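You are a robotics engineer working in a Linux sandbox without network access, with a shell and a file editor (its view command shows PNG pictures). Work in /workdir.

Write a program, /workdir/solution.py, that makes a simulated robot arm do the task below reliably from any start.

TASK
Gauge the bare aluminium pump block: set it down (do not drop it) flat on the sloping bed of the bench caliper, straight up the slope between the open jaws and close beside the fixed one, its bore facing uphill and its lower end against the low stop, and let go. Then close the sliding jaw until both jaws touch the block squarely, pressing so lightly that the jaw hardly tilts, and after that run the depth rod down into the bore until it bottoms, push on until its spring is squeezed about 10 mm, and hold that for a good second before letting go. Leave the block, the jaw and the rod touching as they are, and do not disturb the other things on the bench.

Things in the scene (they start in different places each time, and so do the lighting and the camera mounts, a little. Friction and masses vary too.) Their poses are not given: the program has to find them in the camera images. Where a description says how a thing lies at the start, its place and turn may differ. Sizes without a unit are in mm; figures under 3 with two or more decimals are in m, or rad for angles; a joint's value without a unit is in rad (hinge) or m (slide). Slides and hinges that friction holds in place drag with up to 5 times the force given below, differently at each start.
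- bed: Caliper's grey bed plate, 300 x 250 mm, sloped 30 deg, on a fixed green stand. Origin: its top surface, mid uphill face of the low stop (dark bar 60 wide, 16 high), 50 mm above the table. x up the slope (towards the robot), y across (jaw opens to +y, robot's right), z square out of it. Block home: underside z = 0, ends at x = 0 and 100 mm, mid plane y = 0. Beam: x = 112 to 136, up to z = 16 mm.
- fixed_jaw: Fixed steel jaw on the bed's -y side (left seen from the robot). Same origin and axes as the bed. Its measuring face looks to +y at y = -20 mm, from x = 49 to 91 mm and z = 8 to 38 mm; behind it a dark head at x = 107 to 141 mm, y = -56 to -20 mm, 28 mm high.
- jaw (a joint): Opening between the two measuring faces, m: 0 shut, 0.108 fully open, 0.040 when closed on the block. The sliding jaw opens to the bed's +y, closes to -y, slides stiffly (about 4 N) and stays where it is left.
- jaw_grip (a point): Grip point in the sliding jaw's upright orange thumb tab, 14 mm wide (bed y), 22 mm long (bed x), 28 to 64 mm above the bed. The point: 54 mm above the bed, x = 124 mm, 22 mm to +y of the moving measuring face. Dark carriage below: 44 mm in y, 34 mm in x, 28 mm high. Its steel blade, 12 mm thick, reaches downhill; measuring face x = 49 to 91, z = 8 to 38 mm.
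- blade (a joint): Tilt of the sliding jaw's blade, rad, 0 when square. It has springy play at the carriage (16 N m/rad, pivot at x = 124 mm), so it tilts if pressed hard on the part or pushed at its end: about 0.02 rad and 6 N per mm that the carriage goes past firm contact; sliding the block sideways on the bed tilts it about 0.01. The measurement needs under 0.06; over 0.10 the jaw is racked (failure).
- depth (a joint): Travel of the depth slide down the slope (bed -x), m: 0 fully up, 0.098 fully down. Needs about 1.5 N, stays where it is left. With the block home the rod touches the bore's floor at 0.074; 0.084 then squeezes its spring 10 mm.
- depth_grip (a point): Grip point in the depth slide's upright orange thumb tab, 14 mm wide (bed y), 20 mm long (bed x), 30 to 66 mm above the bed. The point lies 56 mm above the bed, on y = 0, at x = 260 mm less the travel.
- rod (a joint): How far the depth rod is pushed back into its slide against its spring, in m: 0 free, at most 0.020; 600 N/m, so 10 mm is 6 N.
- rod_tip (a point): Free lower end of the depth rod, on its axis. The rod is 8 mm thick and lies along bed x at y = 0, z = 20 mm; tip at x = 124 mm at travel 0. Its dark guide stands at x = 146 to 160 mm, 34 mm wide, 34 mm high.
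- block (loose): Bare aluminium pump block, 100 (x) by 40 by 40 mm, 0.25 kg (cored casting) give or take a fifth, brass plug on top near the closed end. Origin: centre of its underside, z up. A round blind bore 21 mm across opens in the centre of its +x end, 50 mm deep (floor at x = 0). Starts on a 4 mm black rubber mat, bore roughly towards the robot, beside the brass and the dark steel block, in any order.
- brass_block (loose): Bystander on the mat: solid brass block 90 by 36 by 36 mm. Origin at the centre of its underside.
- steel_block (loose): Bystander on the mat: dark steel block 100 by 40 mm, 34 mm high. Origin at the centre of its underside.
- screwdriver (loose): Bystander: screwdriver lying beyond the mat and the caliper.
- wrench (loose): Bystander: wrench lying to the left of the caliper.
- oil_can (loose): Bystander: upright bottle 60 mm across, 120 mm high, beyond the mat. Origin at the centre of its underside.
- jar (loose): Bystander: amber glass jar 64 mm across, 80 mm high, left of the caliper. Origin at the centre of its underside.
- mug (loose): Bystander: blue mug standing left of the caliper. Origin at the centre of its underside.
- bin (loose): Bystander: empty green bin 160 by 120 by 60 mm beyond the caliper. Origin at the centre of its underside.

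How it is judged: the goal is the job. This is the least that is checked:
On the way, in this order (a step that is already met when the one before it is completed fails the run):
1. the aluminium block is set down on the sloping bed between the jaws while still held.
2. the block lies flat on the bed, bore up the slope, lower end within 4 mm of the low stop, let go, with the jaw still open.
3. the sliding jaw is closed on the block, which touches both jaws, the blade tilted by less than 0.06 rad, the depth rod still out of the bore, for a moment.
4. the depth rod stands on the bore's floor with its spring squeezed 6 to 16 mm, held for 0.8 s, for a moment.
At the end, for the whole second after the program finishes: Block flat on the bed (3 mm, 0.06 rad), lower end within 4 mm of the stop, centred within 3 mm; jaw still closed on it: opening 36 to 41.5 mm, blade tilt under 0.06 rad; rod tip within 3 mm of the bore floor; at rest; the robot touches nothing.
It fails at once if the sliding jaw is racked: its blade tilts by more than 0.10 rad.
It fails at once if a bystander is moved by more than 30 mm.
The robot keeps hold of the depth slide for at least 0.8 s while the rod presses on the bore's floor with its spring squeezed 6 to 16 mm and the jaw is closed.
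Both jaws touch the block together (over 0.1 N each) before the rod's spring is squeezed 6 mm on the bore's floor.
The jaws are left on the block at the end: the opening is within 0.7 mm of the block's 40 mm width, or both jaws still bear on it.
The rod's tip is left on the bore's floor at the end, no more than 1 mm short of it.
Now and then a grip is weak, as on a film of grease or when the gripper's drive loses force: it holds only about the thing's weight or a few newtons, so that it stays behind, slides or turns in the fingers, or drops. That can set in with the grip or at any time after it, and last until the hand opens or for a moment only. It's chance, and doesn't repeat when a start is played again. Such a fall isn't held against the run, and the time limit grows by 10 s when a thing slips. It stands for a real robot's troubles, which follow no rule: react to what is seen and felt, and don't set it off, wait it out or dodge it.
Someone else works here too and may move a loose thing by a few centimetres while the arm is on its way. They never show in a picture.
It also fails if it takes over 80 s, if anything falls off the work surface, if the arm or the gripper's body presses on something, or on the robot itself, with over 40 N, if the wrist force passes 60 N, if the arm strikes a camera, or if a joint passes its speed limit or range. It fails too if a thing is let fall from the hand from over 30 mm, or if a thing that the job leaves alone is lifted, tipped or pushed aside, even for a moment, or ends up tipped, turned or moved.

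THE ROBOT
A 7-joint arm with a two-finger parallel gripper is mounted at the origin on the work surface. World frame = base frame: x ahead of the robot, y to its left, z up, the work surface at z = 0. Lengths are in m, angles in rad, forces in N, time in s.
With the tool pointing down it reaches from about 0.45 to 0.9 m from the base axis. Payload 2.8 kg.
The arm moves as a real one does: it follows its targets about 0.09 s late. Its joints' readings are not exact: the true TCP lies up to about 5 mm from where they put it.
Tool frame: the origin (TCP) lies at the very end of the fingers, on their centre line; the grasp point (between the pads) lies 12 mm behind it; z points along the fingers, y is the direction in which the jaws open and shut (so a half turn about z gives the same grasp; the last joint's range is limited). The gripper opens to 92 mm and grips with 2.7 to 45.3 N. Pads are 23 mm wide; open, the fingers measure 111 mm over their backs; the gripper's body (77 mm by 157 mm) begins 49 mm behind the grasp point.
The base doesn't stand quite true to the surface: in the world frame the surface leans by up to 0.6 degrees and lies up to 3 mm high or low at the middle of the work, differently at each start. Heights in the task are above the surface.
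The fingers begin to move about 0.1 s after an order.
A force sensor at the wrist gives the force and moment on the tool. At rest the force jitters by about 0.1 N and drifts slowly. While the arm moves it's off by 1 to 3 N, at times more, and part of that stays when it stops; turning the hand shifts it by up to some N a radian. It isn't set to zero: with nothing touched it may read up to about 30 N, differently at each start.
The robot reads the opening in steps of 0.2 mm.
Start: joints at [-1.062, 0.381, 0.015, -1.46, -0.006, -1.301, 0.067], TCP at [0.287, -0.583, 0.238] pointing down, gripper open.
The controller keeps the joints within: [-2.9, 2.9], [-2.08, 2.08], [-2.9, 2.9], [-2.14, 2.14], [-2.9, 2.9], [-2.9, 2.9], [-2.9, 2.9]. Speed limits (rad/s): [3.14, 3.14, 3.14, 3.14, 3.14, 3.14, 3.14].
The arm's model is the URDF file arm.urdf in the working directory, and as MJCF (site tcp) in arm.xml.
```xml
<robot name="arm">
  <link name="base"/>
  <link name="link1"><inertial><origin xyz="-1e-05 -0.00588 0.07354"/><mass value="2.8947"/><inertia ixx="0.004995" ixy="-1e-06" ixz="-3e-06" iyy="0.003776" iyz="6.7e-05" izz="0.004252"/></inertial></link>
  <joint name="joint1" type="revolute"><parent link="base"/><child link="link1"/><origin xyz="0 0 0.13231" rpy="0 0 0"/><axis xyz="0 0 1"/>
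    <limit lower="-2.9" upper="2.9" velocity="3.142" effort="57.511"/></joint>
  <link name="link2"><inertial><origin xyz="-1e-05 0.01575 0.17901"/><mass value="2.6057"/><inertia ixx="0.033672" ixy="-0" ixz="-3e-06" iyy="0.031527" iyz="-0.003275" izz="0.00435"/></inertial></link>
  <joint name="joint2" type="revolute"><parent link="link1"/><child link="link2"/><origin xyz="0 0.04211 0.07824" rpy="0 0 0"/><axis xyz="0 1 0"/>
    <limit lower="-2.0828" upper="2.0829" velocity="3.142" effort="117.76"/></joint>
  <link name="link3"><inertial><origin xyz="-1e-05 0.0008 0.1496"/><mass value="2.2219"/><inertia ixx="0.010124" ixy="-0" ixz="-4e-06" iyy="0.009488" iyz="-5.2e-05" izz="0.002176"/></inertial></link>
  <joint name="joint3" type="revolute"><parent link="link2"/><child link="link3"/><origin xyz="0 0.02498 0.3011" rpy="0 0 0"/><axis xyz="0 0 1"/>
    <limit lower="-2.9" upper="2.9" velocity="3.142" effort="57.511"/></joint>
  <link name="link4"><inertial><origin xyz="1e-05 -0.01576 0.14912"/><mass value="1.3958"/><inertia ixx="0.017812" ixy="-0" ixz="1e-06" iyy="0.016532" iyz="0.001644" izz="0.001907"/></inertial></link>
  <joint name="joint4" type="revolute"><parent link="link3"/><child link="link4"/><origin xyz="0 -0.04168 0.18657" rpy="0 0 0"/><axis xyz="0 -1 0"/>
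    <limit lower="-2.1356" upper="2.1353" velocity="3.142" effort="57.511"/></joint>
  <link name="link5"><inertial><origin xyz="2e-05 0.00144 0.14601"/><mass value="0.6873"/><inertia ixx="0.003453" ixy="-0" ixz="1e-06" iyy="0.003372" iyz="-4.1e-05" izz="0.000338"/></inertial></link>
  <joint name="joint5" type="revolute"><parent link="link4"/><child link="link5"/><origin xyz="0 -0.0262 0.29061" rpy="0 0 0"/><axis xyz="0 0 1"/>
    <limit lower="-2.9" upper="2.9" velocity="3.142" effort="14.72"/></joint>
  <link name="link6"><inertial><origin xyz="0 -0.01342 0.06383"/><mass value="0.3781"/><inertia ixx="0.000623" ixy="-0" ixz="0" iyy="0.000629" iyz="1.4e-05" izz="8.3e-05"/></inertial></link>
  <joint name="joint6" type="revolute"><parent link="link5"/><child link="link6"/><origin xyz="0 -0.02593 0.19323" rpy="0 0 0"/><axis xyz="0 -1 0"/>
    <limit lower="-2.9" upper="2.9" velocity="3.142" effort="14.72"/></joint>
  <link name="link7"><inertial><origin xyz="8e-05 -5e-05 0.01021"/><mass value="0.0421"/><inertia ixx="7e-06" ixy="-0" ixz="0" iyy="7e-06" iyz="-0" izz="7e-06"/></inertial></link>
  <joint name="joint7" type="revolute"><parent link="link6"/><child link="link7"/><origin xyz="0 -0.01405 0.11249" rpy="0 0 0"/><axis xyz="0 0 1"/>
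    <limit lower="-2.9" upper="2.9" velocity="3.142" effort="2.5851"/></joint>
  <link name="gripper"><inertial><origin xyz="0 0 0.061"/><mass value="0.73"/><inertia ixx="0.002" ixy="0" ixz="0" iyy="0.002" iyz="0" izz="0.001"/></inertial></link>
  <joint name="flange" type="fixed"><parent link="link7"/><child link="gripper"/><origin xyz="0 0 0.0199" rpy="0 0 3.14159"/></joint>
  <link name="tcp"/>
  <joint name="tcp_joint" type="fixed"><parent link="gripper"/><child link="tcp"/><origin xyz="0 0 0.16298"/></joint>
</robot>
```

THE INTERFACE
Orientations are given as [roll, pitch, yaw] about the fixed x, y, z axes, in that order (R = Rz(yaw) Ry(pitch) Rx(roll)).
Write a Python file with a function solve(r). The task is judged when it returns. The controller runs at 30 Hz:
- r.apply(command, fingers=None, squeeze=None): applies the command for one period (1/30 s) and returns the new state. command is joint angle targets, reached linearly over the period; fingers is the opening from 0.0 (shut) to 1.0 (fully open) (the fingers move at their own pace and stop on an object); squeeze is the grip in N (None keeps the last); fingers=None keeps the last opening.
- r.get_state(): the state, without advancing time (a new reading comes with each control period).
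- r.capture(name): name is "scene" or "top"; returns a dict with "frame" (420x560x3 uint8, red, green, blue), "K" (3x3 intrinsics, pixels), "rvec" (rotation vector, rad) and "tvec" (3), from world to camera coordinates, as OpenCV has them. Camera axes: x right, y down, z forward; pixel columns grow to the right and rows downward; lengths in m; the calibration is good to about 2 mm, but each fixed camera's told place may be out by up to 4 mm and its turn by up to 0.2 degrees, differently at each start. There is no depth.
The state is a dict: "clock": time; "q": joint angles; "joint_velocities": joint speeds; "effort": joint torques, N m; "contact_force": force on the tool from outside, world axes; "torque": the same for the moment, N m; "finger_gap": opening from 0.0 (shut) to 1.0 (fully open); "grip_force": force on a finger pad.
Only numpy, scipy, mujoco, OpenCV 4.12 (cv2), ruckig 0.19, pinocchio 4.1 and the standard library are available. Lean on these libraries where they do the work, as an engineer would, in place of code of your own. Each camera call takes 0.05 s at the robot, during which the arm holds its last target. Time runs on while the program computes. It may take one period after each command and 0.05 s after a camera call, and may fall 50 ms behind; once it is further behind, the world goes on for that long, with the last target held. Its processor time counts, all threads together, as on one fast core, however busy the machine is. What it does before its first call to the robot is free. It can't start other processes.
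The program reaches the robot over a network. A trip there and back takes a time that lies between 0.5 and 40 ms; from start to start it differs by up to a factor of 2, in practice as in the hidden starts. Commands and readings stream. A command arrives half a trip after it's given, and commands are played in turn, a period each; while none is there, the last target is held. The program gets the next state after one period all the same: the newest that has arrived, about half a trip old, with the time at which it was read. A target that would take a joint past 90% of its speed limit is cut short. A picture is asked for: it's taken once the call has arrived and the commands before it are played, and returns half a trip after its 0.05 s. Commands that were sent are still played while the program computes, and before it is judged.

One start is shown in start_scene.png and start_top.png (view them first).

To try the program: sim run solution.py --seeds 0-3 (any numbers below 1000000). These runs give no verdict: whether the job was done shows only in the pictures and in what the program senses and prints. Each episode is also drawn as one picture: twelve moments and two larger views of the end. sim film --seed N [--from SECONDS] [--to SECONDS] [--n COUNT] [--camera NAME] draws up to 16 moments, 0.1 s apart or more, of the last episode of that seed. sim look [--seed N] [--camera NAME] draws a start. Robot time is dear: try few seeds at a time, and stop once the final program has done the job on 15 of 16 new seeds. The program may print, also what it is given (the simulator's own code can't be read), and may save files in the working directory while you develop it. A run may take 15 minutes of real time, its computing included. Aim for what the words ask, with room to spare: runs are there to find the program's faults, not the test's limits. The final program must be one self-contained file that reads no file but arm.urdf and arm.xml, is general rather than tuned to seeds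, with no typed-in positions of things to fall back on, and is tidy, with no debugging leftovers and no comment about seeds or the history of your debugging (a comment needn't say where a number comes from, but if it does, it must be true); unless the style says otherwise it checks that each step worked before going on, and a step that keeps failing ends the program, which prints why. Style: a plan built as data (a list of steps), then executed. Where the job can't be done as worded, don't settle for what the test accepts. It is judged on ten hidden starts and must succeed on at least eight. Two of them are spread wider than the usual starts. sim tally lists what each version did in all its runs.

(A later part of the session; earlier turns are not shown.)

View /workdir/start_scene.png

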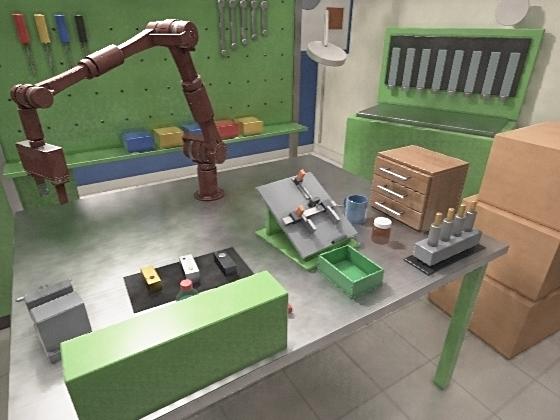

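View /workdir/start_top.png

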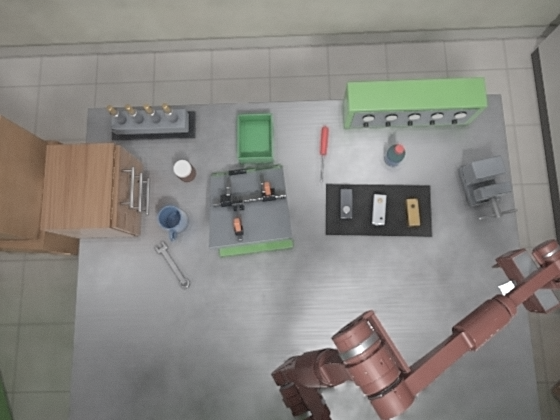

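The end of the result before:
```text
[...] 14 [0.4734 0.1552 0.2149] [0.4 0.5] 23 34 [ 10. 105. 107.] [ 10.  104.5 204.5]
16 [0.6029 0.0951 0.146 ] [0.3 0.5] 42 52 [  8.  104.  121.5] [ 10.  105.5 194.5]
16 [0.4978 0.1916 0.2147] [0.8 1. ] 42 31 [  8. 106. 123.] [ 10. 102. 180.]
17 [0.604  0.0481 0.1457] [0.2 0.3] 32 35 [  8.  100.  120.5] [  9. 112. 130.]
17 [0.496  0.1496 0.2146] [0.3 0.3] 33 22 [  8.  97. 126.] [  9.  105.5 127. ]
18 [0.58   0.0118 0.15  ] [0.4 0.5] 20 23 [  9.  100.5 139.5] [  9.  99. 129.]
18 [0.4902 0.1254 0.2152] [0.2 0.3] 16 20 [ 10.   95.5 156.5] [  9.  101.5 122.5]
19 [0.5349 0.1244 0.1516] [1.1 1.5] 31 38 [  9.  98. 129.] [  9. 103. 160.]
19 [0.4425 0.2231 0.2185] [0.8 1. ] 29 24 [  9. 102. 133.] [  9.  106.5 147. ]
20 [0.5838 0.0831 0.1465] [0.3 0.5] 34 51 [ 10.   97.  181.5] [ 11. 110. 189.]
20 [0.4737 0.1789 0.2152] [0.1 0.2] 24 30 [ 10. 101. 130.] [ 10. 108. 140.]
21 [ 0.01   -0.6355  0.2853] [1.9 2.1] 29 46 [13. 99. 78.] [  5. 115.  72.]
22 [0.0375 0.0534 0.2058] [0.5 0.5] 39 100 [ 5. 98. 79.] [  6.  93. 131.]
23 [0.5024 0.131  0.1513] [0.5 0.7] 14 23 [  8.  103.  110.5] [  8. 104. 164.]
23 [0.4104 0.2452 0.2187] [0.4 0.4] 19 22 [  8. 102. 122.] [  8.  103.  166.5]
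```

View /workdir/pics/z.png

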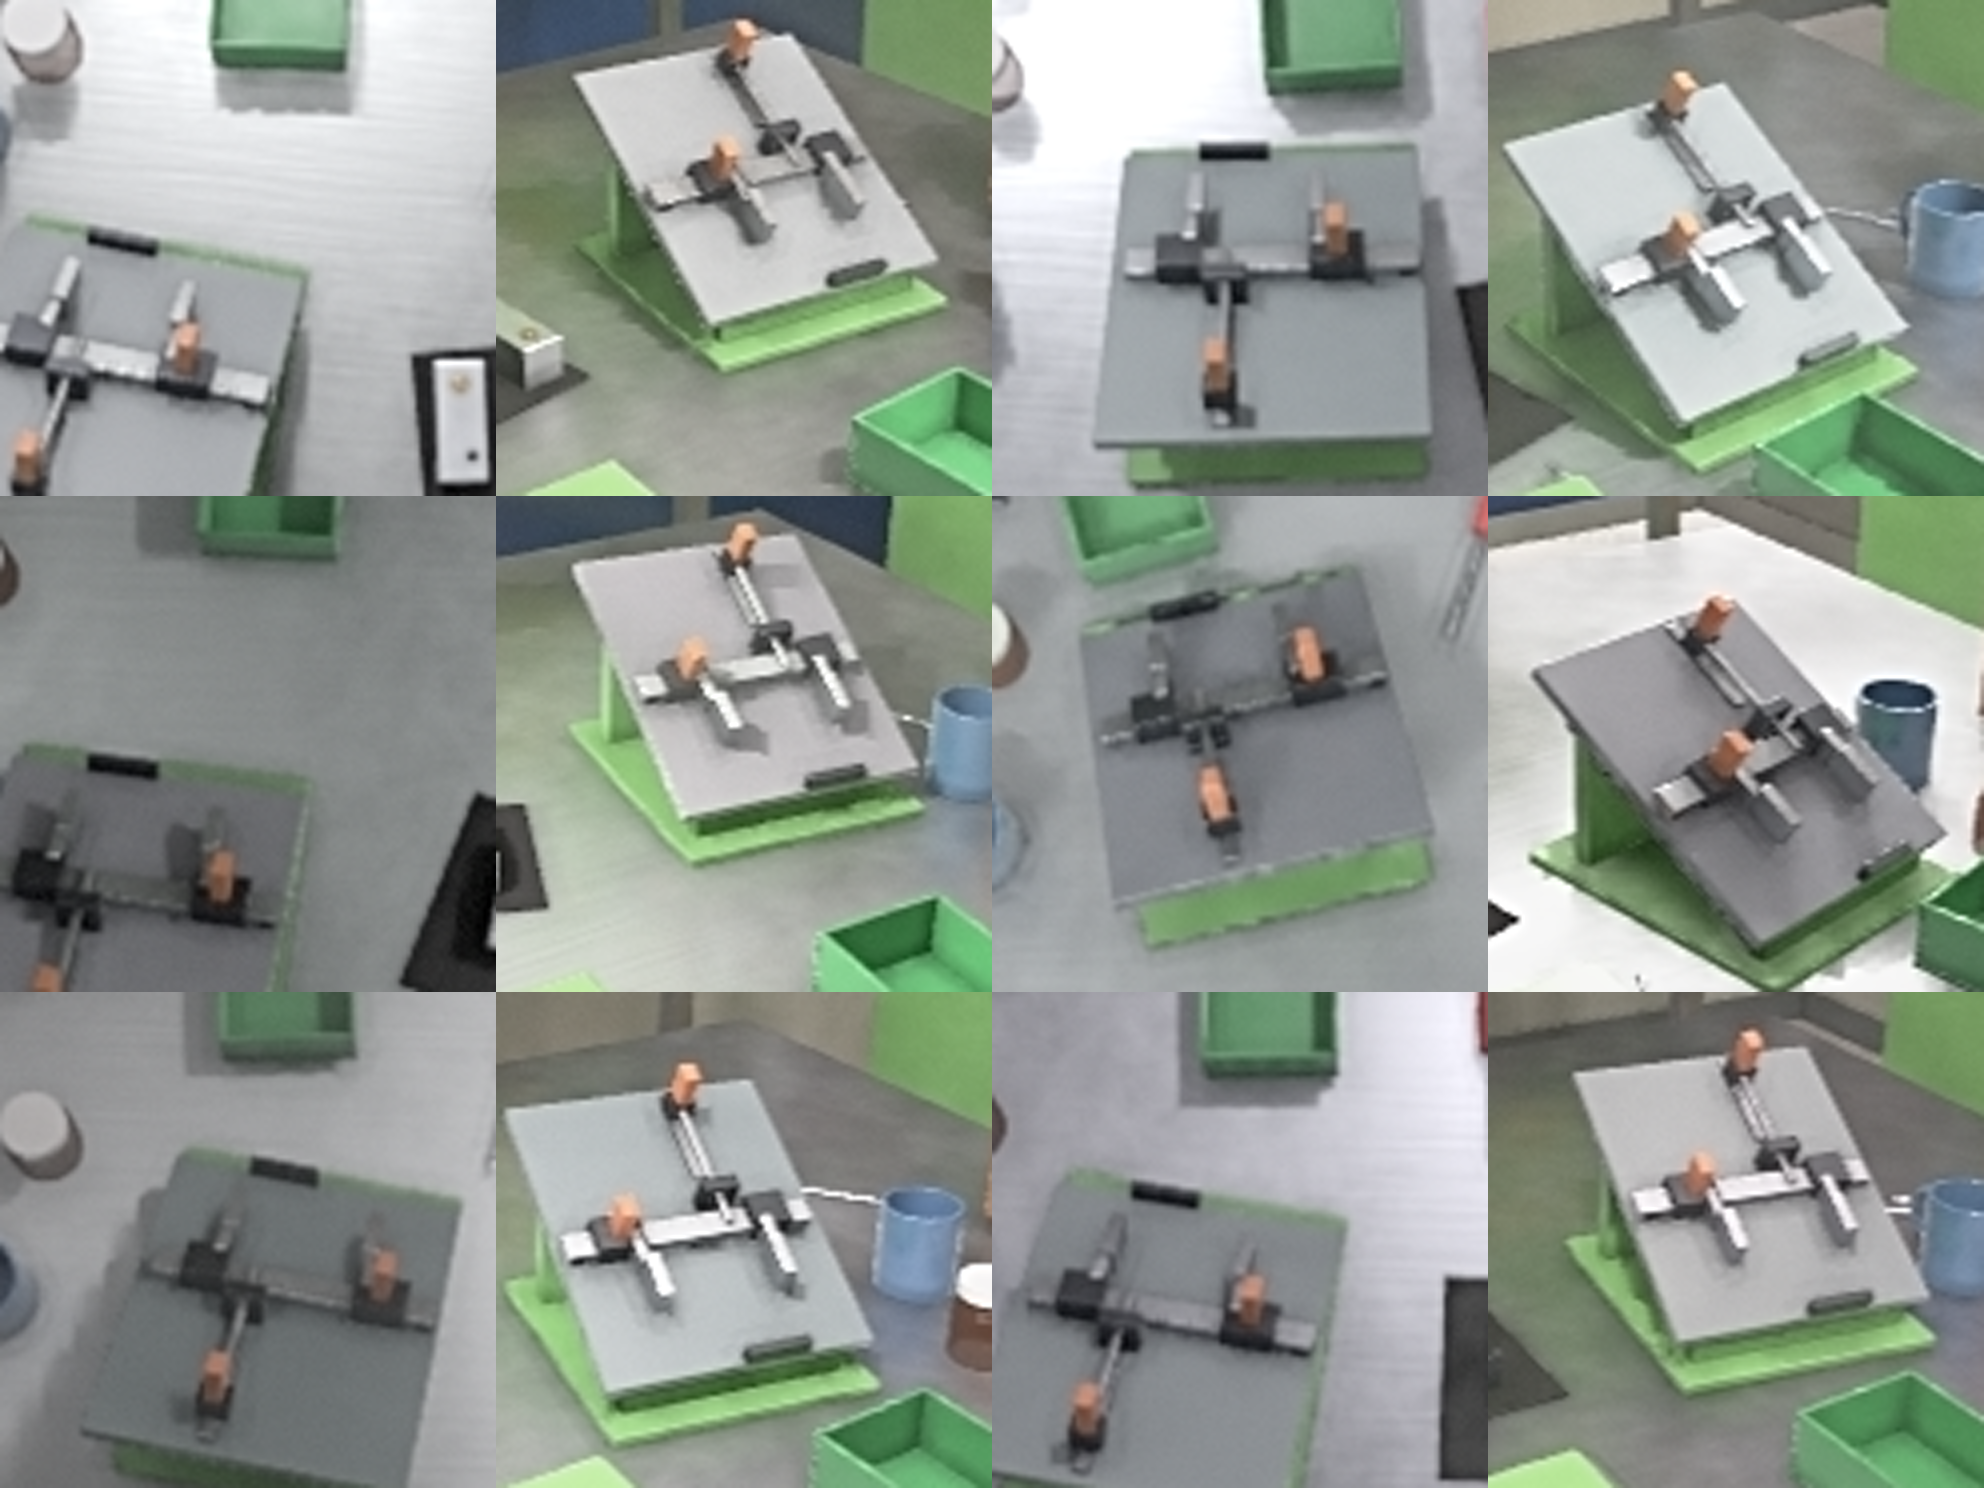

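```bash
cd /workdir; cat > dev/vis.py <<'E'
import itertools, sys, time
sys.path.insert(0,'/workdir/dev')
from view import load
import cv2, numpy as np
from scipy.spatial.transform import Rotation
cv2.setNumThreads(1)
np.set_printoptions(precision=4,suppress=True,linewidth=170)
MM=1e-3
def pose(p=(0,0,0), rpy=(0,0,0)):
    T=np.eye(4); T[:3,:3]=Rotation.from_euler('xyz',rpy).as_matrix(); T[:3,3]=p; return T
def apply(T,p): return np.asarray(p)@T[:3,:3].T+T[:3,3]
CORN=np.array(list(itertools.product((0,1),repeat=3)))
FACES=np.array([[0,1,3,2],[4,6,7,5],[0,4,5,1],[2,3,7,6],[0,2,6,4],[1,5,7,3]])
def box(T,x,y,z):
    b=np.array([x,y,z])*MM
    return apply(T,b[[0,1,2],CORN])
class View:
    def __init__(s,shots):
        s.image=np.mean([c['frame'] for c in shots],0,dtype=np.float32)
        c=shots[0]; R=cv2.Rodrigues(c['rvec'])[0]
        s.P=c['K']@np.c_[R,c['tvec']]; s.eye=-R.T@c['tvec']; s.shift=np.zeros(2)
    def project(s,p):
        h=p@s.P[:,:3].T+s.P[:,3]; return h[...,:2]/h[...,2:]+s.shift
    def ground(s,uv,z):
        d=np.linalg.solve(s.P[:,:3],np.r_[uv-s.shift,1]); return s.eye+d*(z-s.eye[2])/d[2]
    def sample(s,im,p):
        uv=s.project(p).astype(np.float32)
        return cv2.remap(im,uv[...,0],uv[...,1],cv2.INTER_LINEAR)
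D=dict(bx0=-15,by0=-80,bt=10,bey0=-75,bey1=165,st=-10,sx0=-15,sx1=255,sy0=-80,sy1=170,sz=10,nz0=8,nz1=28,dx=16,dy=13,dz=30,ry=5,rz=6,rx1=280,lx0=200,lx1=215,ly0=-65,ly1=155,fx0=5,fx1=20)
def caliper(p,D=D):
    x,y,z,yaw,jaw,tr=p[:6]; j=jaw/MM-20; t=260-tr/MM
    B=pose((x,y,z),(0,-np.pi/6,yaw)); S=pose((x,y,z-.05),(0,0,yaw)); g=D.get
    return [[box(S,(g('sx0'),g('sx1')),(g('sy0'),g('sy1')),(0,g('sz')))],
      [box(S,(g('lx0'),g('lx1')),(g('ly0'),g('ly1')),(g('sz'),155)),box(S,(g('fx0'),g('fx1')),(g('ly0'),g('ly1')),(g('sz'),45))],
      [box(B,(g('bx0'),g('bx0')+300),(g('by0'),g('by0')+250),(-g('bt'),0))],
      [box(B,(112,136),(g('bey0'),g('bey1')),(0,16)),box(B,(160,g('rx1')),(-g('ry'),g('ry')),(0,g('rz'))),box(B,(146,160),(-17,17),(0,34)),box(B,(g('st'),0),(-30,30),(0,16))],
      [box(B,(107,141),(-56,-20),(0,28)),box(B,(107,141),(j,j+44),(0,28)),
       box(B,(49,91),(-32,-20),(8,38)),box(B,(49,91),(j,j+12),(8,38)),
       box(B,(91,107),(-32,-22),(g('nz0'),g('nz1'))),box(B,(91,107),(j+2,j+12),(g('nz0'),g('nz1'))),
       box(B,(t-g('dx'),t+g('dx')),(-g('dy'),g('dy')),(0,g('dz'))),box(B,(160,t-g('dx')),(-3,3),(17,23))],
      [box(B,(113,135),(j+15,j+29),(28,64)),box(B,(t-10,t+10),(-7,7),(30,66))]]
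S=4
class Patch:
    def __init__(s,view,layers,margin=6):
        s.view=view
        uv=view.project(np.concatenate(layers)).reshape(-1,2)
        s.lo=np.maximum(uv.min(0).astype(int)-margin,0); s.hi=np.minimum(uv.max(0).astype(int)+margin+1,(560,420))
        s.image=view.image[s.lo[1]:s.hi[1],s.lo[0]:s.hi[0]]
        s.fine=cv2.resize(s.image,None,fx=S,fy=S,interpolation=cv2.INTER_NEAREST)
    def polys(s,layers,shift):
        uv=s.view.project(np.concatenate(layers))+shift
        return (((uv-s.lo+.5)*S-.5)*16)[:,FACES].reshape(-1,4,2).round().astype(np.int32)
    def learn(s,layers,shift):
        P=s.polys(layers,shift)
        a,b=(P[:,1]-P[:,0]).astype(float),(P[:,2]-P[:,1]).astype(float)
        front=a[:,0]*b[:,1]<a[:,1]*b[:,0]
        key=np.concatenate([10*k-np.linalg.norm(np.mean(l,1)-s.view.eye,axis=1) for k,l in enumerate(layers)])
        s.order=[f for i in np.argsort(key) for f in range(6*i,6*i+6) if front[f]]
        lab=np.zeros(s.fine.shape[:2],np.uint8)
        for f in s.order: cv2.fillConvexPoly(lab,P[f],f+1,shift=4)
        n=np.bincount(lab.ravel(),minlength=len(P)+1)+1e-6
        s.col=np.stack([np.bincount(lab.ravel(),s.fine[...,c].ravel(),len(n))/n for c in range(3)],1)[1:].tolist()
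        free=(cv2.resize((lab==0).astype(np.float32),s.image.shape[1::-1],interpolation=cv2.INTER_AREA)>.99).astype(np.float32)
        bg=cv2.GaussianBlur(s.image*free[...,None],(0,0),2)/(cv2.GaussianBlur(free,(0,0),2)[...,None]+1e-9)
        s.bg=cv2.resize(bg.round().astype(np.uint8),None,fx=S,fy=S)
    def draw(s,layers,shift):
        P=s.polys(layers,shift); c=s.bg.copy()
        for f in s.order: cv2.fillConvexPoly(c,P[f],s.col[f],shift=4)
        return cv2.resize(c,s.image.shape[1::-1],interpolation=cv2.INTER_AREA).astype(np.float32)
def fit(views,model,p0,step,sigma,blurs=(2,1.5,1,1,.7,.7,.5,.5),shift_sigma=1.0):
    n=len(p0); p0=np.r_[p0,np.zeros(2*len(views))]; p=p0.copy()
    sig=np.r_[sigma,[shift_sigma]*2*len(views)]; step=np.r_[step,[.5]*2*len(views)]
    patches=[Patch(v,model(p[:n])) for v in views]
    for blur in blurs:
        H=np.diag(sig**-2.); g=H@(p0-p)
        L=model(p[:n]); E=np.diag(step)
        Ls=[(model((p+e)[:n]),model((p-e)[:n])) if i<n else (L,L) for i,e in enumerate(E)]
        for k,pa in enumerate(patches):
            sl=slice(n+2*k,n+2*k+2); idx=list(range(n))+[n+2*k,n+2*k+1]
            pa.learn(L,p[sl])
            sm=lambda a:cv2.GaussianBlur(a,(0,0),blur).reshape(-1,3)
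            r=sm(pa.image-pa.draw(L,p[sl]))
            J=np.array([sm(pa.draw(Ls[i][0],(p+E[i])[sl])-pa.draw(Ls[i][1],(p-E[i])[sl])).ravel()/(2*step[i]) for i in idx])
            w=np.repeat(1/(1+(r**2).mean(1)/20**2),3)/25**2
            H[np.ix_(idx,idx)]+=(J*w)@J.T; g[idx]+=(J*w)@r.ravel()
        p+=np.linalg.solve(H,g)
    return p,patches
def orange(im):
    r,g,b=cv2.split(cv2.GaussianBlur(im,(0,0),.7))
    return np.clip(np.minimum(r-g-.5*(g-b),2.5*(g-b))/(r+20)/.15,0,1)
def guess(top,scene):
    o=orange(top.image); os_=cv2.dilate(orange(scene.image),np.ones((5,5)))
    grey=top.image.mean(2); dark=np.clip(2*(1-cv2.GaussianBlur(grey,(0,0),1)/cv2.blur(grey,(25,25))),0,1)
    k,l,st,ce=cv2.connectedComponentsWithStats((o>.6).astype(np.uint8))
    best=(-1,)
    grid=np.array(list(itertools.product(np.pi+np.arange(-1,1,.025),np.arange(.05,.11,.005),np.arange(0,.031,.006))))
    R=Rotation.from_euler('yz',np.c_[np.full(len(grid),-np.pi/6),grid[:,0]]).as_matrix()
    pts=np.tile(np.array([[260,0,56],[124,2,54],[-5,-22,12],[-5,0,12],[-5,22,12],[130,-38,28],[160,-10,20]])*MM,(len(grid),1,1))
    pts[:,0,0]-=grid[:,2]; pts[:,1,1]+=grid[:,1]
    pts=pts@R.transpose(0,2,1)
    for c,a in zip(ce[1:],st[1:,4]):
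        if not 15<a<250: continue
        org=top.ground(c,.225)-pts[:,0]; w=pts+org[:,None]
        sc=top.sample(o,w[:,:2]).min(1)+.5*scene.sample(os_,w[:,:2]).mean(1)+top.sample(dark,w[:,2:]).mean(1)
        i=sc.argmax()
        if sc[i]>best[0]: best=(sc[i],np.r_[org[i,:2],.05,grid[i]])
    return best
if __name__=='__main__':
    import pickle
    out={}; ims=[]
    for s in range(24):
        d=load(s); V=[View(d['top']),View(d['scene'])]
        t=time.process_time(); sc,p0=guess(*V); t1=time.process_time()
        p,pa=fit(V,caliper,p0,[.0015]*3+[.01,.0015,.0015],[.05,.05,.002,1,.05,.05])
        print(s,round(sc,2),p,(p[:6]-p0),round(t1-t,2),round(time.process_time()-t1,2)); out[s]=p
        if s<4: ims.append(np.hstack([cv2.resize(x,(450,450),interpolation=cv2.INTER_CUBIC) for k,a in enumerate(pa) for x in (a.image,a.draw(caliper(p),p[6+2*k:8+2*k]))]))
    cv2.imwrite('pics/z.png',np.vstack(ims)[...,::-1].clip(0,255).astype(np.uint8)); pickle.dump(out,open('data/fits.pkl','wb'))
E
OMP_NUM_THREADS=1 python dev/vis.py
```

View /workdir/pics/z.png

```text
0 2.45 [  0.6319   0.1771   0.0351   2.9837   0.0824  -0.0014   7.9937 -10.5817  -0.7399   1.8846] [-0.0288  0.0267 -0.0149  0.0171  0.0024 -0.0014] 0.06 0.23
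1 2.34 [ 0.6739  0.2047  0.043   3.3447  0.092   0.0144  3.2905 -5.3188  0.443   0.9594] [-0.0108  0.0139 -0.007   0.0031  0.002   0.0024] 0.07 0.23
2 2.48 [  0.6267   0.2353   0.0274   3.0028   0.0956   0.0151   9.778  -14.7996  -1.396   -0.0799] [-0.0389  0.0345 -0.0226 -0.0138  0.0056  0.0091] 0.06 0.22
3 2.45 [  0.5766   0.2129   0.0325   3.2101   0.1082   0.0042   9.7141 -10.8463  -0.8457   1.0732] [-0.0321  0.03   -0.0175 -0.0065  0.0082  0.0042] 0.07 0.22
4 2.47 [ 0.6433  0.1523  0.0469  2.9777  0.0979  0.0082  3.5438 -5.5389  1.1158  0.4068] [-0.0156  0.0124 -0.0031  0.0111  0.0079  0.0082] 0.06 0.26
5 2.49 [ 0.5833  0.2875  0.0412  3.0949  0.0926  0.0048 10.0363 -8.2197 -3.2421  1.2632] [-0.0185  0.0344 -0.0088  0.0033  0.0076 -0.0012] 0.07 0.24
6 2.39 [ 0.6228  0.162   0.0353  3.0809  0.0875  0.001   3.2959 -4.4801  0.2878 -1.8941] [-0.0066  0.0111 -0.0147 -0.0357  0.0025 -0.005 ] 0.05 0.23
7 2.33 [ 0.5462  0.272   0.0364  3.0483  0.0911  0.0023  4.9906 -4.1994 -0.1437 -2.2218] [-0.0066  0.0141 -0.0136 -0.0183  0.0061 -0.0097] 0.06 0.23
8 2.5 [ 0.6248  0.1842  0.0417  3.2692  0.0962  0.0036 -1.3914 -2.1934  1.0226 -0.3844] [-0.0029  0.0056 -0.0083 -0.0223  0.0162  0.0036] 0.09 0.25
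9 2.5 [ 0.6299  0.2772  0.0474  3.2855  0.1016  0.0083  6.758  -8.3107  0.8615  3.5821] [-0.0236  0.0196 -0.0026 -0.0061  0.0066  0.0023] 0.11 0.25
10 2.29 [ 0.6387  0.227   0.0396  3.0086  0.1035  0.0042  6.6846 -5.3607 -0.695  -0.0282] [-0.0137  0.0192 -0.0104 -0.008   0.0035  0.0042] 0.04 0.25
11 2.43 [ 0.586   0.1828  0.0297  2.9633  0.0967  0.006   2.6316 -4.7589 -0.5466 -2.1505] [-0.0117  0.0104 -0.0203 -0.0033  0.0017  0.006 ] 0.09 0.27
12 2.4 [ 0.5451  0.2526  0.0366  3.0076  0.1075  0.0043 -1.0502 -1.1001  1.7204 -2.1423] [ 0.0006 -0.0022 -0.0134 -0.0339  0.0025 -0.0017] 0.05 0.23
13 2.32 [ 0.6237  0.2141  0.0411  3.0632  0.1141  0.0146  4.9101 -5.8449  0.574  -0.9445] [-0.0128  0.0183 -0.0089  0.0216  0.0141  0.0026] 0.05 0.23
14 2.49 [ 0.6499  0.207   0.0365  3.3034  0.1106  0.0039  3.5319 -6.0686 -0.5269 -0.6522] [-0.0134  0.0185 -0.0135 -0.0132  0.0106 -0.0021] 0.06 0.25
15 2.41 [ 0.6254  0.1218  0.0334  2.9655  0.1115  0.0033 -3.3062 -2.7673  2.1416 -3.4175] [-0.0016 -0.0029 -0.0166 -0.0261  0.0115 -0.0027] 0.06 0.24
16 2.5 [ 0.6806  0.1835  0.0353  3.0845  0.0913  0.0049  0.5583 -4.5145  2.1986 -2.8125] [-0.0092  0.0071 -0.0147 -0.0071  0.0113  0.0049] 0.06 0.25
17 2.4 [ 0.6698  0.1797  0.0365  3.1229  0.0971  0.0075 10.7597 -7.7555 -3.3821  2.0023] [-0.0207  0.0354 -0.0135  0.0063  0.0071  0.0075] 0.03 0.24
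18 2.45 [ 0.6546  0.1047  0.0382  2.9756  0.0988  0.0099  3.4333 -7.974   2.8641  1.2042] [-0.0173  0.0096 -0.0118 -0.016   0.0088 -0.0021] 0.11 0.25
19 2.38 [ 0.6221  0.1955  0.0328  2.9698  0.0837  0.0087 -0.4555 -5.0822  1.071  -4.4236] [-0.0094  0.0023 -0.0172 -0.0218  0.0087  0.0027] 0.06 0.23
20 2.47 [ 0.6555  0.194   0.0414  3.1564  0.1012  0.0034  2.4049 -4.7852  0.9072  0.2771] [-0.0119  0.0117 -0.0086 -0.0102  0.0112  0.0034] 0.04 0.23
21 2.08 [  0.6281   0.1821   0.0347   2.9842   0.1017   0.004    5.9393 -11.6109  -1.2442  -0.1271] [-0.0265  0.0272 -0.0153  0.0176  0.0067 -0.008 ] 0.07 0.23
22 2.37 [ 0.6329  0.1908  0.0402  3.2284  0.0943  0.0039  9.7049 -4.6241 -4.4306  0.0206] [-0.0093  0.0319 -0.0098  0.0118  0.0093 -0.0021] 0.08 0.25
23 2.43 [ 0.5866  0.2136  0.03    2.9849  0.1011  0.0054 -1.2371 -6.6172  5.1188 -4.4887] [-0.0138 -0.0015 -0.02   -0.0067  0.0061 -0.0006] 0.05 0.23
```

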